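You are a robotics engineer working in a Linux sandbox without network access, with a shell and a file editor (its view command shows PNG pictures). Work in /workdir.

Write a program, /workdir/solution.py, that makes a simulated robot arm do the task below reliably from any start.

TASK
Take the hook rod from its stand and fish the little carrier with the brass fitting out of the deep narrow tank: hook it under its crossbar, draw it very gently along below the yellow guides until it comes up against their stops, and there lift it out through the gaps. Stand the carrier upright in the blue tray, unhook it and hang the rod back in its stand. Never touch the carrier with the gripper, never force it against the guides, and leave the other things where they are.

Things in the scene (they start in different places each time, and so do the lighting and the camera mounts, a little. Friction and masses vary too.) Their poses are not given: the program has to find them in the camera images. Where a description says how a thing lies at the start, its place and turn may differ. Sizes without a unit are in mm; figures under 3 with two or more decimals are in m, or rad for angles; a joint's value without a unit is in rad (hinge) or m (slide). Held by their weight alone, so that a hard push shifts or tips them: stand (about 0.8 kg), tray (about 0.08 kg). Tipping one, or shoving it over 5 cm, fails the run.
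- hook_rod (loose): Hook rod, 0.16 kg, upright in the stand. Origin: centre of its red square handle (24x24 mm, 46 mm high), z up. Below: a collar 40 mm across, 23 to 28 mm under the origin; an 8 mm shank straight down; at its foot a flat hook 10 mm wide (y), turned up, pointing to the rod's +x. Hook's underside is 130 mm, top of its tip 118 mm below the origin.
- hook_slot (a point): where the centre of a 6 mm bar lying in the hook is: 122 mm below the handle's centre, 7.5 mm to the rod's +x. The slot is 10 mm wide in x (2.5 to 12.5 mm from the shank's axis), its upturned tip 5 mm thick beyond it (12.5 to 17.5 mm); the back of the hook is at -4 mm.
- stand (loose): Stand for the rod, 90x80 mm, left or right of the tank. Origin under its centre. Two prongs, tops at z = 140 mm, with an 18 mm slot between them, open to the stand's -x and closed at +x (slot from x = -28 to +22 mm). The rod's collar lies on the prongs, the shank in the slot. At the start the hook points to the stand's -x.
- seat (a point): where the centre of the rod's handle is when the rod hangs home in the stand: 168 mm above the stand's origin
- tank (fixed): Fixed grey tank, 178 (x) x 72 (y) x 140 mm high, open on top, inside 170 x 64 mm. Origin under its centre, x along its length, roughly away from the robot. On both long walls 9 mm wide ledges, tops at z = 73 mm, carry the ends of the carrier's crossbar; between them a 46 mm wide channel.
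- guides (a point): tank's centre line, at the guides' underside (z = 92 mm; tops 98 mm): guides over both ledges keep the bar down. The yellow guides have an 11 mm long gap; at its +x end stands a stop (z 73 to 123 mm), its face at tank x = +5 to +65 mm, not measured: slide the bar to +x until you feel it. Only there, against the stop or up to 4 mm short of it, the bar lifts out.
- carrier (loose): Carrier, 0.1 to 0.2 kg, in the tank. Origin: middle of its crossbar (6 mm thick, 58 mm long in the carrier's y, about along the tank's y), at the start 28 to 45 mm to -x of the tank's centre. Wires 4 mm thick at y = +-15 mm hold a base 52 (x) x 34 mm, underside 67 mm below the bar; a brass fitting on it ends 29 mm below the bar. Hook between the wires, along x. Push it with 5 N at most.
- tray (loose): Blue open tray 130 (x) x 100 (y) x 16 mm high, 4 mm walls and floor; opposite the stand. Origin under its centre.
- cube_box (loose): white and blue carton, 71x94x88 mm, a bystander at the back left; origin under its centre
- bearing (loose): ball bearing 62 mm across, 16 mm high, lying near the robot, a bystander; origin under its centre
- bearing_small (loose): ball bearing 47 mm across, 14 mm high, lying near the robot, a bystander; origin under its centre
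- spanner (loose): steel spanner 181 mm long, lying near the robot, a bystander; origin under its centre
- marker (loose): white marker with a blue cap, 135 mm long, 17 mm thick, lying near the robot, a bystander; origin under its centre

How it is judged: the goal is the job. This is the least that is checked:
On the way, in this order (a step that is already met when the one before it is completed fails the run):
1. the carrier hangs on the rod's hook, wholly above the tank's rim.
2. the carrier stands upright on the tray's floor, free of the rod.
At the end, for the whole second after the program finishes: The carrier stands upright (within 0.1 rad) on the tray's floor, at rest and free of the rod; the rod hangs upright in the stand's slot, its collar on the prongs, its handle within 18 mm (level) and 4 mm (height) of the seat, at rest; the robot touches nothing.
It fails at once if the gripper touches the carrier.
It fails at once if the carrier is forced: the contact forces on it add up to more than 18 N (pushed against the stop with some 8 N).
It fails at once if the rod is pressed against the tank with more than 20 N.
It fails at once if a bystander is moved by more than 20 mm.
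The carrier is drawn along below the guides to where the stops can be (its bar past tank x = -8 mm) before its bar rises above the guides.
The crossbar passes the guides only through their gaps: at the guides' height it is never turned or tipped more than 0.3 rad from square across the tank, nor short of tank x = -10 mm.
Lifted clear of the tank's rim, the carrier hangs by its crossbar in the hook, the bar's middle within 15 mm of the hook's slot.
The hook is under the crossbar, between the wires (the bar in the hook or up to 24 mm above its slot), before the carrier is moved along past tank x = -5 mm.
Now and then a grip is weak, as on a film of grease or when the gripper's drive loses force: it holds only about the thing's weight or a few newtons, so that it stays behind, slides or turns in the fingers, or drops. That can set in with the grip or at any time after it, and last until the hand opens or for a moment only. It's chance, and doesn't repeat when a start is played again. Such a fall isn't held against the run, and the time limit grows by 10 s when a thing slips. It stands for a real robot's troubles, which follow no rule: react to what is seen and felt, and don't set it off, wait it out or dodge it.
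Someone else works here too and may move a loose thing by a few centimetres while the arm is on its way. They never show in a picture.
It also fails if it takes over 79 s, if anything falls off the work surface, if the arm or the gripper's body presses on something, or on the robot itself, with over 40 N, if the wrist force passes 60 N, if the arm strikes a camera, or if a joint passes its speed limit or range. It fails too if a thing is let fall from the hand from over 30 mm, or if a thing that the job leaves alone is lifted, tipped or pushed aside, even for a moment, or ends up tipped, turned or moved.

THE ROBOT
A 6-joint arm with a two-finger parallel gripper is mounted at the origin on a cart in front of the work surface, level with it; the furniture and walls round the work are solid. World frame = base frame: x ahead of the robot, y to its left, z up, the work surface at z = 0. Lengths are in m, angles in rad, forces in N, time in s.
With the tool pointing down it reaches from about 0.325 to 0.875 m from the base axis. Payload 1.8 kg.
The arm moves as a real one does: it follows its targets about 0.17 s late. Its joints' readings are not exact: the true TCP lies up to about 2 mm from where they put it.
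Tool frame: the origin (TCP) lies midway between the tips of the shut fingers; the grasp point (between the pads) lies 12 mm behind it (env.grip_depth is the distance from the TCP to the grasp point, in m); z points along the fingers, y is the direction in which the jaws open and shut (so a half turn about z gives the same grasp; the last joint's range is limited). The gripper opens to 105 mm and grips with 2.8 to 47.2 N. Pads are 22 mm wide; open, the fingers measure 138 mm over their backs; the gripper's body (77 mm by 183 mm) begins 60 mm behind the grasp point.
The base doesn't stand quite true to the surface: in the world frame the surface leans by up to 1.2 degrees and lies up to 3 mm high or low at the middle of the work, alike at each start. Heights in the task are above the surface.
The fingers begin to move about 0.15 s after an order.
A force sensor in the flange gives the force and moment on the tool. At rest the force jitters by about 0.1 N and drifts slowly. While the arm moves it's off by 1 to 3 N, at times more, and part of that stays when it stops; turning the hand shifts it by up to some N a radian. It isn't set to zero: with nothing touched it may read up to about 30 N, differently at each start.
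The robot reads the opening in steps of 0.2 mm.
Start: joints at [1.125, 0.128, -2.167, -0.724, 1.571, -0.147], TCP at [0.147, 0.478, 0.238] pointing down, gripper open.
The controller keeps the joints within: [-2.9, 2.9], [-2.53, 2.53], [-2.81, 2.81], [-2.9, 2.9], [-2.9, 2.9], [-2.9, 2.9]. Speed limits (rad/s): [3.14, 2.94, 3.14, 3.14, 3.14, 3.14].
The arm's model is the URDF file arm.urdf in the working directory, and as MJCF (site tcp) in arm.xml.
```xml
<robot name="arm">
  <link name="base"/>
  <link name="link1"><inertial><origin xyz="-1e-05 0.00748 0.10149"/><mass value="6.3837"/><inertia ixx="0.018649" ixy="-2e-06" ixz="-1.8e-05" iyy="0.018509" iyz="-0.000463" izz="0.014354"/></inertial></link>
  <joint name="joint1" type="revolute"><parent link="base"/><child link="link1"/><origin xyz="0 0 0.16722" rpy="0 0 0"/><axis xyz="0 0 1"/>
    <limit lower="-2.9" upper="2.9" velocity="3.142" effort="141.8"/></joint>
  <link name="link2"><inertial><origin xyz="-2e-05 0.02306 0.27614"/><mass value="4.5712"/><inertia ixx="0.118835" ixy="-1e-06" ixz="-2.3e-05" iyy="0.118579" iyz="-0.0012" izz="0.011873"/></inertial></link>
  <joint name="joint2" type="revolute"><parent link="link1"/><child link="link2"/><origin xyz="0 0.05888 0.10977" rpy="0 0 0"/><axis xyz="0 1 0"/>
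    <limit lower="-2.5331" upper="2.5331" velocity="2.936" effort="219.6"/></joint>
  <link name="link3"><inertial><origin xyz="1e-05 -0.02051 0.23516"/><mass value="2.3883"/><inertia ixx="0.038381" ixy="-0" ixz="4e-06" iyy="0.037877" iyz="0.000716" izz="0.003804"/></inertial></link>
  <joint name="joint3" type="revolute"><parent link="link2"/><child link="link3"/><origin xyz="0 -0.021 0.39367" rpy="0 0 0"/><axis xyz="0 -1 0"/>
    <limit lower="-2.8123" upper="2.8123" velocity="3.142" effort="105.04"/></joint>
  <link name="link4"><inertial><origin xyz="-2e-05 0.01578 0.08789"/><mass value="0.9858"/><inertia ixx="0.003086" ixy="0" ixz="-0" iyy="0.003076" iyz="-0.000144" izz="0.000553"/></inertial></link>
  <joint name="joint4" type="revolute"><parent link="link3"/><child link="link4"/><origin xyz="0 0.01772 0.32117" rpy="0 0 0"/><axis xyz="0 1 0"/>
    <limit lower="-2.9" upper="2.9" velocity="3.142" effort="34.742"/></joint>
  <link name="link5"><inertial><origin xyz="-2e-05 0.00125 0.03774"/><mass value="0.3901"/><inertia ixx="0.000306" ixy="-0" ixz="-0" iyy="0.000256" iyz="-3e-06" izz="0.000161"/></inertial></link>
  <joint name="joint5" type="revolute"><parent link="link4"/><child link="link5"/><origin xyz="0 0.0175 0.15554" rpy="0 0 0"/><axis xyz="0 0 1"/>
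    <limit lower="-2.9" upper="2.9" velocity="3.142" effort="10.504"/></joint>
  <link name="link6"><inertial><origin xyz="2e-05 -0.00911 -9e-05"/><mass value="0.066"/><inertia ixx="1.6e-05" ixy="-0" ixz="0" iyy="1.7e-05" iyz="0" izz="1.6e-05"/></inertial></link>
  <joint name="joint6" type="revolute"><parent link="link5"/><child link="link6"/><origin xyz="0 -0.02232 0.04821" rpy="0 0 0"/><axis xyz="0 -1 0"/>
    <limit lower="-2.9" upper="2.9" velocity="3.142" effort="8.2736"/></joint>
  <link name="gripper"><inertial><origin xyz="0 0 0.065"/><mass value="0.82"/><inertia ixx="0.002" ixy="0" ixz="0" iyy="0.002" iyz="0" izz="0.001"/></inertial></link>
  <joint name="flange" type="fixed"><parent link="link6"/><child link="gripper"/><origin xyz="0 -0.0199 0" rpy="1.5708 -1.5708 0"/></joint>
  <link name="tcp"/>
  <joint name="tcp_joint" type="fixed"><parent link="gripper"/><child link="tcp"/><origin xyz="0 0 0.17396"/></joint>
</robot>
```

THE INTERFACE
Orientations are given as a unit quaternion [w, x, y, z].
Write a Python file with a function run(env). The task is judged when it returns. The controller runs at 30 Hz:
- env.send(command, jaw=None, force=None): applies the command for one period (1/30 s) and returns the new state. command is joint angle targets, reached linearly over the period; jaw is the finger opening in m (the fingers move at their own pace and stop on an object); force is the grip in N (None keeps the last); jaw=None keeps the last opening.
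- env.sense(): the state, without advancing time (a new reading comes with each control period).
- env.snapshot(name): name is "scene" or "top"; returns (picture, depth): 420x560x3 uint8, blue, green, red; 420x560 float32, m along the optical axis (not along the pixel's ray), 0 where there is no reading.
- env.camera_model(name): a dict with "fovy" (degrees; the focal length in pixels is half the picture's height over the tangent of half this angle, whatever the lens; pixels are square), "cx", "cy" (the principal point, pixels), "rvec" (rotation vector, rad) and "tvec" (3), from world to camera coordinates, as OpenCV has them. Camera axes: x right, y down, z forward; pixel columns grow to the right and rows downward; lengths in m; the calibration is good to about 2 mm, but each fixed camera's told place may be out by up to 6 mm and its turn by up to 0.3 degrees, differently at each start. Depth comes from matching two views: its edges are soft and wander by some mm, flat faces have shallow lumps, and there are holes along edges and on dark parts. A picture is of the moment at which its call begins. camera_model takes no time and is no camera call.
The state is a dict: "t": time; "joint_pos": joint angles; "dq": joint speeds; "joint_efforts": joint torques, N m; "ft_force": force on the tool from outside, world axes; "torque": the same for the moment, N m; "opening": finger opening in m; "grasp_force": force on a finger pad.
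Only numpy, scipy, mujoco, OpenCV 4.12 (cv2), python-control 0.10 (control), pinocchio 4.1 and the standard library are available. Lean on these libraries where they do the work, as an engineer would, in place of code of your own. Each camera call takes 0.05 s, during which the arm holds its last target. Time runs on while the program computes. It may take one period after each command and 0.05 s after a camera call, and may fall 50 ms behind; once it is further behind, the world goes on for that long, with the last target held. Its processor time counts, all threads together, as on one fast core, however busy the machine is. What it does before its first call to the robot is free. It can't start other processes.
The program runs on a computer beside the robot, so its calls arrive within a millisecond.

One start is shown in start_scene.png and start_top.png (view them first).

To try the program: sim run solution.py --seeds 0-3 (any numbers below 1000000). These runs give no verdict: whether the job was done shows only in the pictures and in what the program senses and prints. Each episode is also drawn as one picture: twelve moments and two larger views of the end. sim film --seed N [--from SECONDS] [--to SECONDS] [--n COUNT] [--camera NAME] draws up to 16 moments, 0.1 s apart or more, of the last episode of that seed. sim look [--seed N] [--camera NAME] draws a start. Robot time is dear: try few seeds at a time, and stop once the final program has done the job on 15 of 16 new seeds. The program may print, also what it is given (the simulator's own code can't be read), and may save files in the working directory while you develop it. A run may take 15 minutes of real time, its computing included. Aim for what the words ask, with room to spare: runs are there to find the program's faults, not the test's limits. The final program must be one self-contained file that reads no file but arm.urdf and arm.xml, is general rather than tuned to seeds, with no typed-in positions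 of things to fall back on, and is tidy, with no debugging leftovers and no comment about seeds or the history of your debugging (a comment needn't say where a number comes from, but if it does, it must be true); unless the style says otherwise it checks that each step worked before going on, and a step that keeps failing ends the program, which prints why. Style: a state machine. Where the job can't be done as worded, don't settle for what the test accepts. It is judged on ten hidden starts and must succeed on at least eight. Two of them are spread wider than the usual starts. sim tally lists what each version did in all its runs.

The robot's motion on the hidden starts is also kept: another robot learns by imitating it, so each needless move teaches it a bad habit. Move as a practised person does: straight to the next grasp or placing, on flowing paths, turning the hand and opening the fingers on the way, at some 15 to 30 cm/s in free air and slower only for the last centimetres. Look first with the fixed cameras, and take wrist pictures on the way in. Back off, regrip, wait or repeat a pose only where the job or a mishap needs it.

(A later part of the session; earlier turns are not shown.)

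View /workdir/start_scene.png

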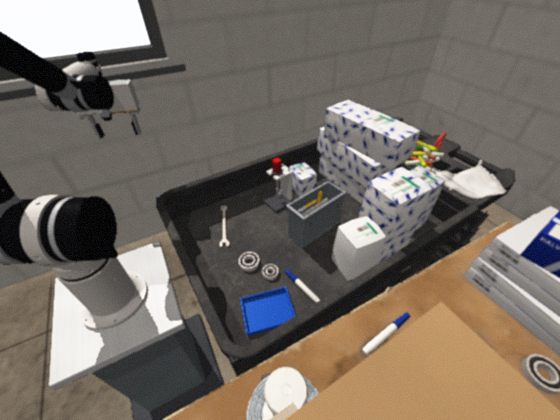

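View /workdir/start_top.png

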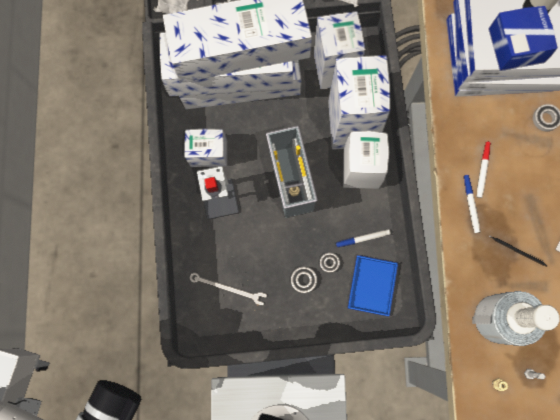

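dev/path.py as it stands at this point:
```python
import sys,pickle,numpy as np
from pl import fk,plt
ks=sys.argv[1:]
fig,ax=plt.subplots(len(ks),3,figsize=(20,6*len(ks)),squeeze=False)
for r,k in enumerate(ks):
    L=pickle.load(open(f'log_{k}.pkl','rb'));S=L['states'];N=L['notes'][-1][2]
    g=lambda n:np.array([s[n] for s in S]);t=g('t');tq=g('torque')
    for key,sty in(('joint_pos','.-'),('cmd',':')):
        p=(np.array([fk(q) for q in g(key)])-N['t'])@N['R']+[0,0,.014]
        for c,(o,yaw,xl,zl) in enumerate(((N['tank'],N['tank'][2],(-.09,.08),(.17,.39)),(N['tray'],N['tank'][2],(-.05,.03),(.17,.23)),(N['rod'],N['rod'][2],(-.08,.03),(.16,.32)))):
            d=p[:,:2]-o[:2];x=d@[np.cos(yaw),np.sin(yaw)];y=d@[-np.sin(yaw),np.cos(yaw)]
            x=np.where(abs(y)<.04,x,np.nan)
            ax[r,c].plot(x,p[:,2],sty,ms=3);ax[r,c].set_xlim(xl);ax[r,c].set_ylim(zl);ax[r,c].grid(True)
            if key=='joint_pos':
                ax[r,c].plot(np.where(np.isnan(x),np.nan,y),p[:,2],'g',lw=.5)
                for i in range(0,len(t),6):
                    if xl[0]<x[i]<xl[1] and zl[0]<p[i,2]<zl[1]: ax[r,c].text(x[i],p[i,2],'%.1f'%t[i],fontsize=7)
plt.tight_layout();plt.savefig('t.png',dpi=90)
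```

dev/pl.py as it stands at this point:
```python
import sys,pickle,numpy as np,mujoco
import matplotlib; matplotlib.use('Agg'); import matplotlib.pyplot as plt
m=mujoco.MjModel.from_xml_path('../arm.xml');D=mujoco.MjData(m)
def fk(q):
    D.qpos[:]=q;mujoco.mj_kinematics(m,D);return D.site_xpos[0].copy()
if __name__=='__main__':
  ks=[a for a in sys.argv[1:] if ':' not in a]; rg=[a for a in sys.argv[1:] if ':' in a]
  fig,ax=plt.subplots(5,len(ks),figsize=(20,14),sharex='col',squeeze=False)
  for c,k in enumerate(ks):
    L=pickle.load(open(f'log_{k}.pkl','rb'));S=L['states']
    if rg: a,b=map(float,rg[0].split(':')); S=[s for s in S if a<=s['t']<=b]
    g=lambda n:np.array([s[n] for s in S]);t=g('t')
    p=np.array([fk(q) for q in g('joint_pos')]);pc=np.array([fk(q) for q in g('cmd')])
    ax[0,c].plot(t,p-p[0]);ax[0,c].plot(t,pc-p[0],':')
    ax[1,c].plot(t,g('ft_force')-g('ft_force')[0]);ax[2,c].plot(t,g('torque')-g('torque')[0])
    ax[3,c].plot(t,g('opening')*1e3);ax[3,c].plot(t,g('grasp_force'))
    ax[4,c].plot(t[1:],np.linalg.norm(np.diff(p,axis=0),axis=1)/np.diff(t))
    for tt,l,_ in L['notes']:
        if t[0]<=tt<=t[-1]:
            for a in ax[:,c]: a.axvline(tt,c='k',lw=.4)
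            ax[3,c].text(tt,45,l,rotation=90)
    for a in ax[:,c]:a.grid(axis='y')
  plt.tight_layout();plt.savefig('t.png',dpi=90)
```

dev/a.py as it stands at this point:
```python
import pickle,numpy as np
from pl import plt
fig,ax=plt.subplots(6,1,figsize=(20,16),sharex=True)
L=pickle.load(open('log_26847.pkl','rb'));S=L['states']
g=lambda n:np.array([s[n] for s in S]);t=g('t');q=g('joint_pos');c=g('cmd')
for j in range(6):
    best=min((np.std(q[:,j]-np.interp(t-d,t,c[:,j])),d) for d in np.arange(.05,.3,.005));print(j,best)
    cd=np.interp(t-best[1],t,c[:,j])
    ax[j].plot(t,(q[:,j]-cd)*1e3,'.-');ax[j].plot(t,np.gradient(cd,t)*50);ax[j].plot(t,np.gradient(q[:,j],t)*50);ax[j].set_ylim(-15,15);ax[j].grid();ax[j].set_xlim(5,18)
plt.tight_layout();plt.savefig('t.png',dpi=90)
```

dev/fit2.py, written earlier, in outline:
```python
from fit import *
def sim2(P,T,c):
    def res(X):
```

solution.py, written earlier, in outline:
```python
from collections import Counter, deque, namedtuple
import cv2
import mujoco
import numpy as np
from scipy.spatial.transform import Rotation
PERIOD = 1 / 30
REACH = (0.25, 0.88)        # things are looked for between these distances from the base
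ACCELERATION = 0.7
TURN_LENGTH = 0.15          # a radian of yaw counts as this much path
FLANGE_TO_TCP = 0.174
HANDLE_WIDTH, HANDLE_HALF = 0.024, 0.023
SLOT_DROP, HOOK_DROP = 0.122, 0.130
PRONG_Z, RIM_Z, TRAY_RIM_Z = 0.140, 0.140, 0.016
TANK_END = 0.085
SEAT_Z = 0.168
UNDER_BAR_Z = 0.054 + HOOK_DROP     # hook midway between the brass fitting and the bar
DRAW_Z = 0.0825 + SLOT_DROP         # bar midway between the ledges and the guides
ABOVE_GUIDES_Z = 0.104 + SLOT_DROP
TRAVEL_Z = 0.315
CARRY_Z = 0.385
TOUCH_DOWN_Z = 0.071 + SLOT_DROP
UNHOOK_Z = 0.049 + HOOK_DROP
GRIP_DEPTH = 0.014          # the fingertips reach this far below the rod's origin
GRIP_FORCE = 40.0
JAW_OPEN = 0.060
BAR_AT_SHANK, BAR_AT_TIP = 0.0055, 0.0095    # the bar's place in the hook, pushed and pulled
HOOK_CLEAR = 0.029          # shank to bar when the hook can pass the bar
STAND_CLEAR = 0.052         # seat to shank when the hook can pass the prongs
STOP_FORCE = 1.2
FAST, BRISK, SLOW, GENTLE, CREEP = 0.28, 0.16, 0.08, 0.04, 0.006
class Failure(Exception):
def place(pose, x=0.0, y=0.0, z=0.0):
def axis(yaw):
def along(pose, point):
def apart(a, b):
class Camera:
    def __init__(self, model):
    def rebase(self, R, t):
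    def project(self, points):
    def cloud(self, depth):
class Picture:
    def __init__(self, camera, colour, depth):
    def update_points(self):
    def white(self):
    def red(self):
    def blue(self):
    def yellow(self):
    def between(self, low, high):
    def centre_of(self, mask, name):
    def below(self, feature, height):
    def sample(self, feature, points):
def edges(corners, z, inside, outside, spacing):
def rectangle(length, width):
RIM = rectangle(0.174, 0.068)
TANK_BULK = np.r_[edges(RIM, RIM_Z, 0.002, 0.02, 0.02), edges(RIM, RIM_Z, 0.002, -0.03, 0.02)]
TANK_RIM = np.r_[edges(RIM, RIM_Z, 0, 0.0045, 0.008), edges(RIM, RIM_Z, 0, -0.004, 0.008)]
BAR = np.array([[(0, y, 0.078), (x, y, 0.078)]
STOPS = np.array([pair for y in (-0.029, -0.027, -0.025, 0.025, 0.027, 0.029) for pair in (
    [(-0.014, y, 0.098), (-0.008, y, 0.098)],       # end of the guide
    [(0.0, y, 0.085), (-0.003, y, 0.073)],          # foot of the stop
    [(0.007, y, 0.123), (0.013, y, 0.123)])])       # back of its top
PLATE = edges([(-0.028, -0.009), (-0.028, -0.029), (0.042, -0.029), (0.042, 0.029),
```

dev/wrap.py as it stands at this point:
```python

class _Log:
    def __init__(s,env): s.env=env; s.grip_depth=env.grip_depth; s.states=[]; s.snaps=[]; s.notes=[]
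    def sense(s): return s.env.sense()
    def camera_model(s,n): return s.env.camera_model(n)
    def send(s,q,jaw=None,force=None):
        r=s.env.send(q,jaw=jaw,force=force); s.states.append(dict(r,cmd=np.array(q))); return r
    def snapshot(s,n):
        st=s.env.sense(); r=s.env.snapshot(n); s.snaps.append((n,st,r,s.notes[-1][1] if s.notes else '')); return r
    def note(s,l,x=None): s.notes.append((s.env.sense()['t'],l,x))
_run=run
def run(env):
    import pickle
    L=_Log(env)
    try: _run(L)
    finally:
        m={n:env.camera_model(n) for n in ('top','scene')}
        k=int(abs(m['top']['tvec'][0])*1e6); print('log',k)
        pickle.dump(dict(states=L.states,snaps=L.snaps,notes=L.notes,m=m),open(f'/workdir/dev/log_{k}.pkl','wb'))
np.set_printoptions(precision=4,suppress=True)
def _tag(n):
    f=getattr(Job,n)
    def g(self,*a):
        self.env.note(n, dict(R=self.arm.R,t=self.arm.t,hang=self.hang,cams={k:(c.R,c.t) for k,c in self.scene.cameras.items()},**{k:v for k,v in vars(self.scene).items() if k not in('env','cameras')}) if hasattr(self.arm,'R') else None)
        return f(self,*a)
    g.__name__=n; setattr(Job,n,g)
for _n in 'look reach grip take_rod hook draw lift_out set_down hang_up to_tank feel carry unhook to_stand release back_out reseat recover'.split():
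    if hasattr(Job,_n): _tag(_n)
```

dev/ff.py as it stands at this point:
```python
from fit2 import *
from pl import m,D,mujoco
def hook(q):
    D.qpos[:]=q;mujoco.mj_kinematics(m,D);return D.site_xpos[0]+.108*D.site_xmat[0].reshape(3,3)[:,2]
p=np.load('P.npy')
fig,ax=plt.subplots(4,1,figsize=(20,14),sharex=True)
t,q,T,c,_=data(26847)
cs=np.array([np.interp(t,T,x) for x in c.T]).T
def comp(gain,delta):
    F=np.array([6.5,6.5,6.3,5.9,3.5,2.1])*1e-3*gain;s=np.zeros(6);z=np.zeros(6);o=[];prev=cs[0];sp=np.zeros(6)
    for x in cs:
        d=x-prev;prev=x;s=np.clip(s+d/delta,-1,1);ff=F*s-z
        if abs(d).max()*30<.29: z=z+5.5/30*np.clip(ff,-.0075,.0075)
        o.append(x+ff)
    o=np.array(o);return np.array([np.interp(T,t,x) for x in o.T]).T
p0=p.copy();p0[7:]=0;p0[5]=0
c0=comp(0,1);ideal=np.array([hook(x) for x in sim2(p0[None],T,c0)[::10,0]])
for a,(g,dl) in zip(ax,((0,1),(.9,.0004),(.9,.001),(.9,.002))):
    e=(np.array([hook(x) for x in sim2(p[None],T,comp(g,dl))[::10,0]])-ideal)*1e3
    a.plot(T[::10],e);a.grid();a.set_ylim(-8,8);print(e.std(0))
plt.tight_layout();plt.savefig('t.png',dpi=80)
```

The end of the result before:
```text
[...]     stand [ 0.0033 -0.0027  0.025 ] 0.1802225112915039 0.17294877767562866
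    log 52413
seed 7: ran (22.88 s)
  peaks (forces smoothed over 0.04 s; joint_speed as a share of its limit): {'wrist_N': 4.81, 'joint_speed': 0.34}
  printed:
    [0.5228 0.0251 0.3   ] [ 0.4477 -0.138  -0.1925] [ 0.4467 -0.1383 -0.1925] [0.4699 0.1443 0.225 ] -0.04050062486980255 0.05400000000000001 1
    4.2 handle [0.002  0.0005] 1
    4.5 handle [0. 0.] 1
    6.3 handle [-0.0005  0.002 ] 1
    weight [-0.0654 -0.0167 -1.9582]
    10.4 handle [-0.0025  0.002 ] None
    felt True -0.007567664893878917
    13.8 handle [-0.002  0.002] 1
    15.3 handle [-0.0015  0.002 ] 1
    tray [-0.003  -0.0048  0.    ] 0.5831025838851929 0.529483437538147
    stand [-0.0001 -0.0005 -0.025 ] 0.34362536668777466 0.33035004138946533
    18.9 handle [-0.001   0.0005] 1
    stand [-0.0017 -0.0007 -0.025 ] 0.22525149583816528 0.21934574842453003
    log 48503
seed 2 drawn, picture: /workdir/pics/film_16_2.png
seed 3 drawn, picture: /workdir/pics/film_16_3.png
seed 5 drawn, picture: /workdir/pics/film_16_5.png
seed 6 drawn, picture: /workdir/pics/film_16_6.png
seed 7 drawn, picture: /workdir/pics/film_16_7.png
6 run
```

```bash
cd /workdir; sim film --seed 2 --from 14.2 --to 16.6 --n 12 --camera scene; cd dev; python path.py 15408 24696 48503; cp t.png p.png; python pl.py 15408 24696
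```

View /workdir/dev/p.png

View /workdir/dev/t.png

```text
picture: /workdir/pics/part_0_2.png
```

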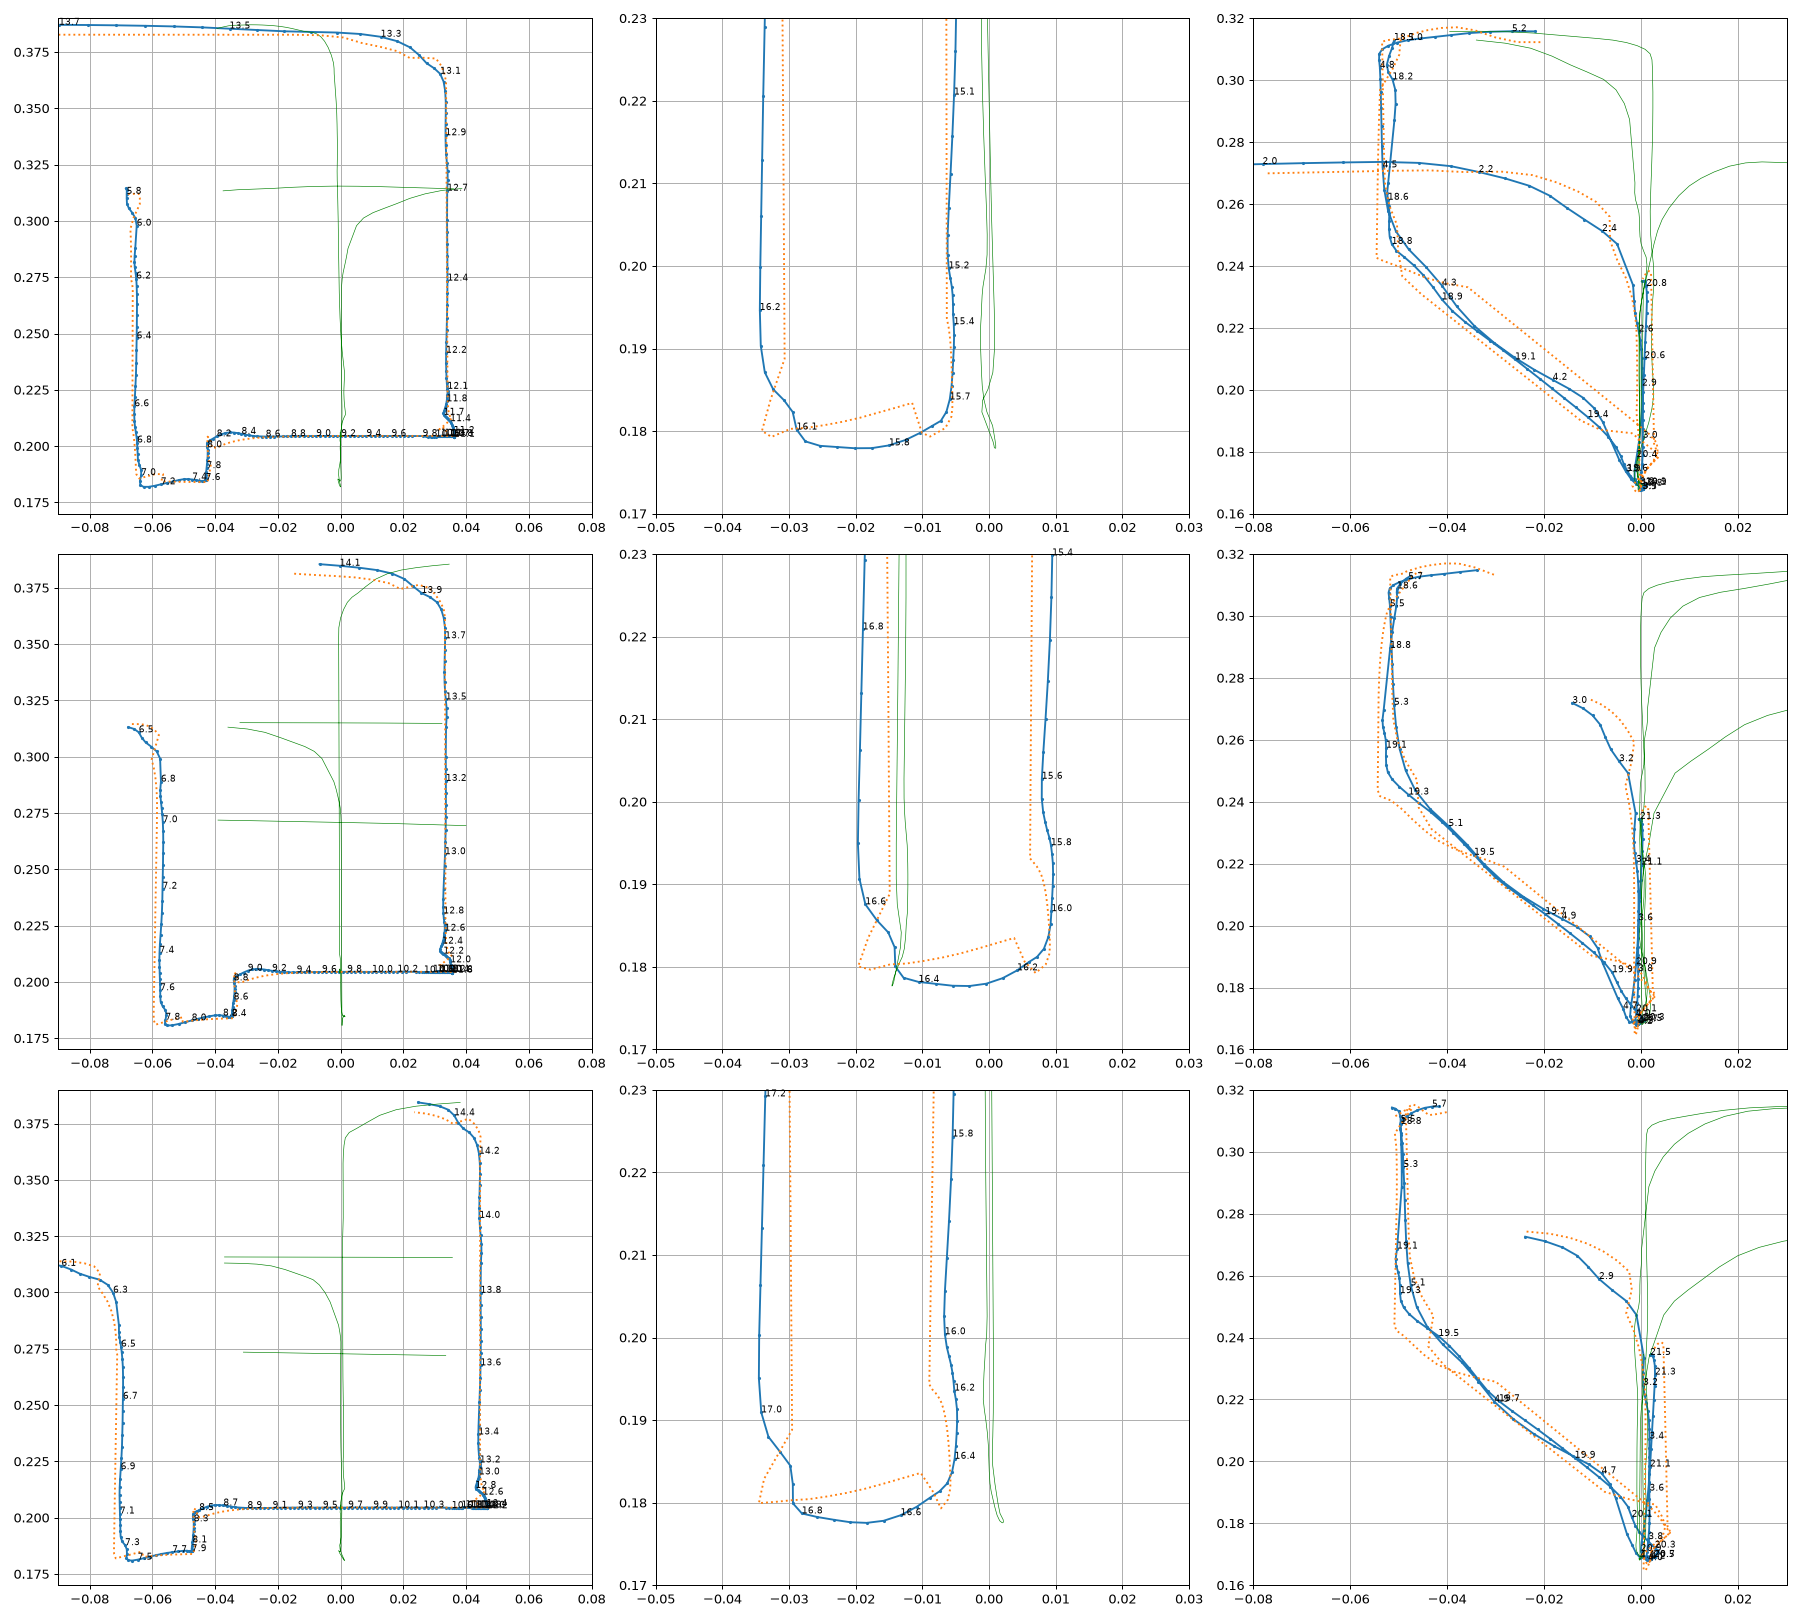

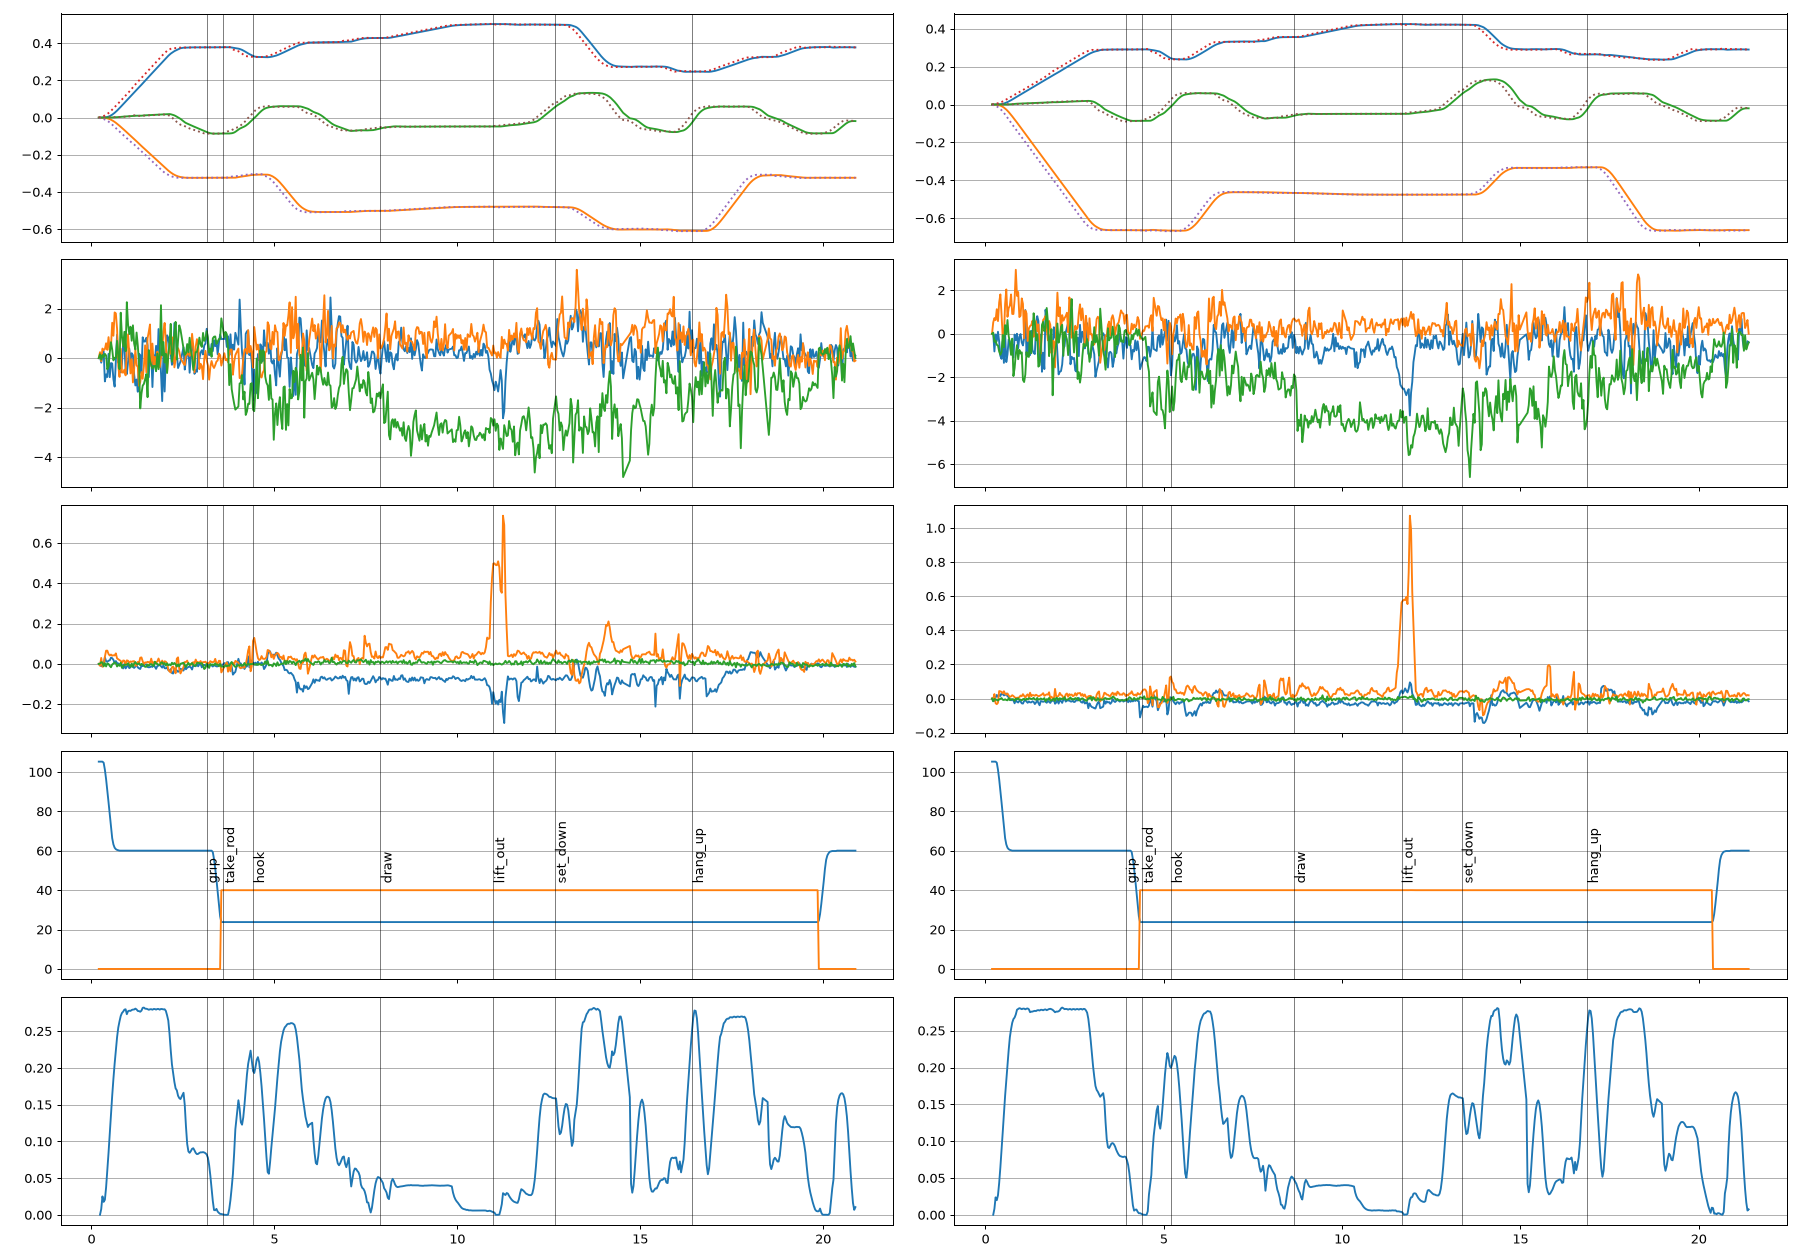

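View /workdir/pics/part_0_2.png

```bash
cd /workdir/dev; cat > lib.py <<'E'
import sys,pickle,glob,time
sys.path.insert(0,'/workdir')
from solution import *
from pl import m,D
np.set_printoptions(precision=1,suppress=True,linewidth=200)
def pics(k):
    L=pickle.load(open(f'/workdir/dev/log_{k}.pkl','rb'))
    for n,st,r,l in L['snaps'][2:]:
        N=[x[2] for x in L['notes'] if x[0]<=st['t'] and x[2]][-1]
        c=Camera(L['m'][n]);c.R,c.t=N['cams'][n]
        D.qpos[:]=st['joint_pos'];mujoco.mj_kinematics(m,D)
        j=N['R'].T@D.site_xmat[0].reshape(3,3)[:,1]
        yield n,l,st['t'],Picture(c,*r),np.r_[N['R'].T@(D.site_xpos[0]-N['t']),np.arctan2(j[1],j[0])],N
E
cat > a.py <<'E'
from lib import *
T=[]
rng=np.random.default_rng(0)
def ortho(p,f,pose,z):
    X,Y=np.meshgrid(np.arange(-70,70,.7)/1e3,np.arange(70,-70,-.7)/1e3); return p.sample(f,place(pose,X,Y,z))
PL2=edges([(-0.028, -0.029), (0.042, -0.029), (0.042, 0.029),(-0.028, 0.029), (-0.028, -0.029)], PRONG_Z, 0.005, 0.005, 0.006)
for k in (20246,26847,15408,24696,24388,52413,48503):
    for n,l,t,p,hand,N in pics(k):
        if (l=='hang_up' and n=='scene' and hand[2]>.24) or (l=='reach'): 
            if T and abs(t-tl)<.1: continue
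            tl=t
            st=N['stand'];lev=2*np.exp(-((p.height-.14)/.012)**2).astype(np.float32)
            hid=lambda f:p.below(f,.165)
            out=[]
            for name,lay in (('w',[hid(p.white())]),('wraw',[(p,p.white())]),('h',[(p,lev)]),('wh',[(p,p.white()),(p,lev)]),('whm',[hid(p.white()),hid(lev)])):
                g=st+np.r_[rng.uniform(-.03,.03,2),0];t0=time.time()
                s,sc=match(lay,EMPTY_PLATE if l!='reach' else PLATE,g,(.048,.048,.15),(.004,.004,.15),3)
                d=(s-st)[:2];out.append('%s %5.1f %5.1f %5.2f (%.2f)'%(name,d@axis(st[2])[:2]*1e3,d@axis(st[2]+np.pi/2)[:2]*1e3,s[2]-st[2],sc))
            print(k,l[:5],*out,'%.3f'%(time.time()-t0))
            T.append(np.vstack([ortho(p,cv2.merge([p.b,p.g,p.r]),st,.14),np.dstack([ortho(p,lev*127,st,.14)]*3),np.dstack([ortho(p,np.nan_to_num(hid(p.g)[1]),st,.14)]*3)]).astype(np.uint8))
cv2.imwrite('s.png',np.vstack([np.hstack(T[0::2]),np.hstack(T[1::2])]))
E
python a.py
```

View /workdir/dev/s.png

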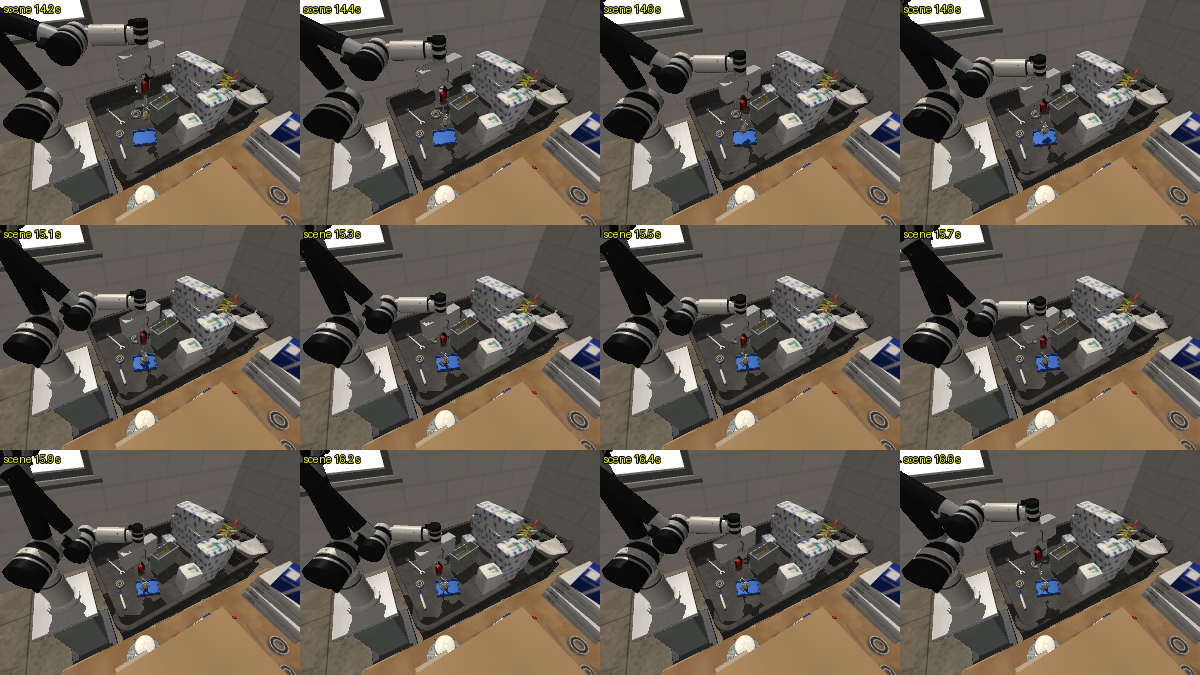

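```text
20246 reach w  51.6 -19.6  0.26 (0.12) wraw   0.8   6.4  0.04 (0.19) h  -1.9  -4.5 -0.11 (0.46) wh   0.1  -2.9  0.08 (0.58) whm  -1.4   3.4 -0.15 (0.36) 0.012
20246 hang_ w   2.9   4.3  0.00 (0.14) wraw   0.6   1.8  0.04 (0.25) h  -1.5  -3.8 -0.04 (0.57) wh  -1.3  -3.3 -0.04 (0.76) whm  -2.8  -2.4 -0.04 (0.39) 0.017
26847 reach w   2.0  -0.5  0.00 (0.18) wraw   3.3 -30.1  0.26 (0.21) h  -0.6  -0.9 -0.04 (0.55) wh  -0.7  -1.0 -0.04 (0.74) whm  -2.6  -0.9  0.00 (0.65) 0.011
26847 hang_ w   2.6   0.1  0.00 (0.24) wraw   1.4   0.5  0.04 (0.30) h  -1.1  -0.3 -0.04 (0.63) wh  -0.5  -0.5  0.00 (0.90) whm   0.0  -0.3 -0.04 (0.78) 0.017
15408 reach w   4.1   4.9  0.04 (0.24) wraw   3.1   3.2 -0.04 (0.30) h  -3.7  -1.4  0.08 (0.44) wh   4.1  -0.4  0.08 (0.64) whm  -2.5  -0.7  0.08 (0.39) 0.011
15408 hang_ w   2.9   2.7  0.00 (0.31) wraw   3.0   2.8  0.00 (0.31) h  -1.7  -2.9  0.04 (0.49) wh   2.2  -1.7  0.08 (0.78) whm   2.9  -1.3  0.08 (0.78) 0.017
24696 reach w  -2.0 -43.9 -0.07 (0.15) wraw   1.7   2.2  0.00 (0.20) h  -1.5   2.0 -0.04 (0.54) wh  -1.5   1.5  0.00 (0.68) whm  -1.4   2.8 -0.04 (0.55) 0.010
24696 hang_ w   3.8   3.1  0.08 (0.14) wraw   1.9   3.4  0.00 (0.18) h  -1.3   1.6 -0.07 (0.69) wh  -0.2   1.2 -0.04 (0.84) whm   1.8   1.1  0.00 (0.53) 0.017
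24388 reach w   1.3  -3.7  0.00 (0.38) wraw   1.0  -2.8  0.04 (0.37) h  -0.3  -1.9  0.04 (0.59) wh   0.4  -2.4  0.00 (0.95) whm   0.0  -3.1  0.00 (0.92) 0.011
24388 hang_ w   1.8  -2.2  0.00 (0.35) wraw   1.8  -2.1  0.00 (0.42) h  -0.9  -3.3  0.04 (0.73) wh  -0.3  -2.4  0.04 (1.12) whm   0.0  -2.2 -0.04 (0.94) 0.016
52413 reach w   2.0  -3.1  0.04 (0.19) wraw   1.1   0.7 -0.04 (0.29) h  -3.2  -1.8 -0.08 (0.51) wh  -2.5  -1.6 -0.08 (0.74) whm  -3.6  -0.4 -0.11 (0.53) 0.010
52413 hang_ w   0.2  -0.8  0.04 (0.16) wraw   2.4   3.0 -0.04 (0.32) h  -2.7  -3.0 -0.04 (0.61) wh  -1.3  -3.0  0.00 (0.87) whm   0.4  -2.3  0.04 (0.55) 0.016
48503 reach w  -0.4  -1.9  0.00 (0.22) wraw  -0.3  -1.0  0.00 (0.24) h  -3.3  -3.0 -0.07 (0.62) wh  -2.0  -2.7  0.00 (0.79) whm  -2.7  -2.8 -0.04 (0.75) 0.012
48503 hang_ w  -0.5  -1.8  0.00 (0.24) wraw  -0.5  -0.9  0.00 (0.33) h  -4.4  -2.5 -0.11 (0.67) wh  -1.7  -1.9  0.00 (0.92) whm  -0.5  -2.4 -0.04 (0.65) 0.017
```

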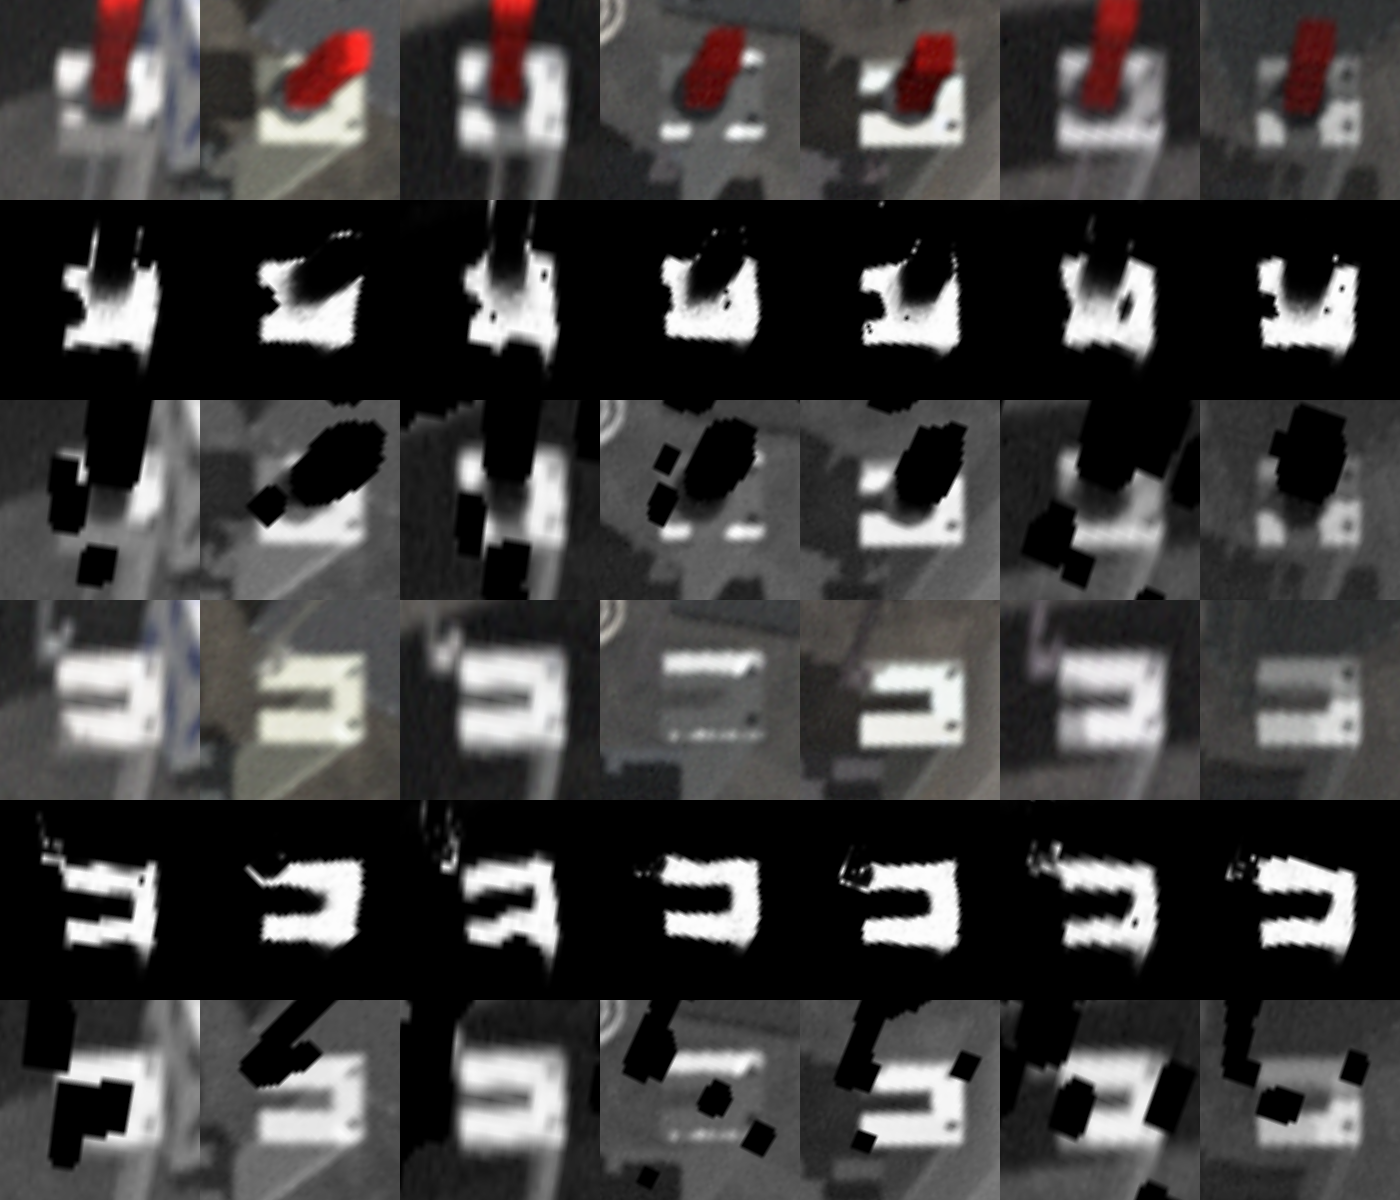

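```bash
cd /workdir/dev; cat > a.py <<'E'
from lib import *
from pl import plt
fig,ax=plt.subplots(2,2,figsize=(18,16));A=[]
for k in (20246,26847,15408,24696,24388,52413,48503):
    for n,l,t,p,hand,N in pics(k):
        if hand[2]>.28 or l=='reach':
            Q=p.points.reshape(-1,3)-hand[:3];Q=np.c_[Q@axis(hand[3]),Q@axis(hand[3]+np.pi/2),Q[:,2]]
            if l in('reach','hook','hang_up'): A.append(Q[(abs(Q[:,0])<.11)&(abs(Q[:,1])<.13)&(Q[:,2]>-.005)&(Q[:,2]<.2)])
A=np.vstack(A)*1e3
ax[0,0].scatter(A[:,0],A[:,2],c=A[:,1],s=1,cmap='turbo');ax[0,1].scatter(A[:,1],A[:,2],c=A[:,0],s=1,cmap='turbo')
L=pickle.load(open('log_15408.pkl','rb'));N=L['notes'][-1][2];c=Camera(L['m']['top']);c.R,c.t=N['cams']['top'];P=Picture(c,*L['snaps'][0][2]).points.reshape(-1,3);P=P[(P[:,2]>.13)&(P[:,0]>.4)&(P[:,0]<1)&(abs(P[:,1])<.4)];P=P[np.argsort(P[:,2])]
plt.colorbar(ax[1,0].scatter(P[:,0],P[:,1],c=P[:,2],s=3,cmap='turbo',vmax=.36))
for a in ax.ravel():a.grid();a.set_aspect(1)
plt.tight_layout();plt.savefig('t.png',dpi=80)
E
python a.py
cat > lo.py <<'E'
from lib import *
from fit2 import sim2,H
from ff import hook
p=np.load('P.npy')
class E:
    def __init__(s): s.q=np.array([0,.5,-1.7,-.6,1.5708,-1.5]);s.c=[]
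    def sense(s): return dict(joint_pos=s.q,t=0)
    def send(s,q,**k): s.c.append(q);return dict(torque=np.zeros(3),ft_force=np.zeros(3))
import os;os.chdir('/workdir')
for x0 in (.56,.69):
  for name,wps in dict(old=[(-.002,0,.04,.001),(-.002,.022,.025,0)],diag=[(-.002,.006,.02,.002),(-.002,.022,.025,0)],diagslow=[(-.002,.006,.012,.002),(-.002,.022,.025,0)],d2=[(-.002,.003,.012,.002),(-.002,.022,.025,0)],d25=[(-.0025,.004,.012,.002),(-.0025,.022,.025,0)]).items():
    e=E();a=Arm(e);a.set_frame(np.eye(3),np.zeros(3));s=np.array([x0-.03,0,.19,0])
    a.follow(Waypoint(s,.2));a.wait(1);e.c=[]
    g=s+[.03,0,0,0];a.follow(Waypoint(g-[.006,0,0,0],.04),Waypoint(g,.006));n=len(e.c)
    a.follow(*[Waypoint(g+[x,0,z,0],v,b) for x,z,v,b in wps]);a.wait(.3)
    c=np.array(e.c);t=np.arange(len(c))/30;T=np.arange(0,t[-1],H)
    o=np.array([hook(q) for q in sim2(p[None],T,np.array([np.interp(T,t,x) for x in c.T]).T)[::10,0]])[n:]
    o=(o-g[:3]+[0,0,.108])*1e3
    print(x0,name,'max x',o[:,0].max().round(1),'x at z',np.interp([2,4,6.5,9,12,15],np.maximum.accumulate(o[:,2]),o[:,0]))
E
sed -i 's/^p=np.load/if __name__!="__main__": raise_=None\np=np.load/' ff.py; python - <<'E'
s=open('lo.py').read().replace("from ff import hook\n","def hook(q):\n    D.qpos[:]=q;mujoco.mj_kinematics(m,D);return D.site_xpos[0]+.108*D.site_xmat[0].reshape(3,3)[:,2]\n");open('lo.py','w').write(s)
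E
python lo.py
```

View /workdir/dev/t.png

```text
0.56 old max x -0.2 x at z [-0.7 -1.6 -3.4 -2.8 -2.4 -2.2]
0.56 diag max x -0.2 x at z [-1.1 -1.4 -1.8 -1.9 -2.  -2. ]
0.56 diagslow max x -0.2 x at z [-0.9 -1.3 -1.8 -1.9 -2.  -2. ]
0.56 d2 max x -0.2 x at z [-1.  -1.7 -2.4 -2.  -2.  -2. ]
0.56 d25 max x -0.2 x at z [-0.8 -1.2 -3.2 -3.  -2.6 -2.6]
0.69 old max x 0.3 x at z [ 0.2 -0.3 -2.1 -3.7 -3.  -2.5]
0.69 diag max x -0.2 x at z [-1.2 -1.4 -2.1 -1.9 -1.9 -1.9]
0.69 diagslow max x -0.2 x at z [-0.9 -1.1 -2.2 -1.9 -1.9 -1.9]
0.69 d2 max x -0.2 x at z [-0.6 -0.7 -2.2 -2.8 -2.4 -2.2]
0.69 d25 max x -0.2 x at z [-0.4 -1.6 -3.  -3.2 -2.7 -2.6]
```

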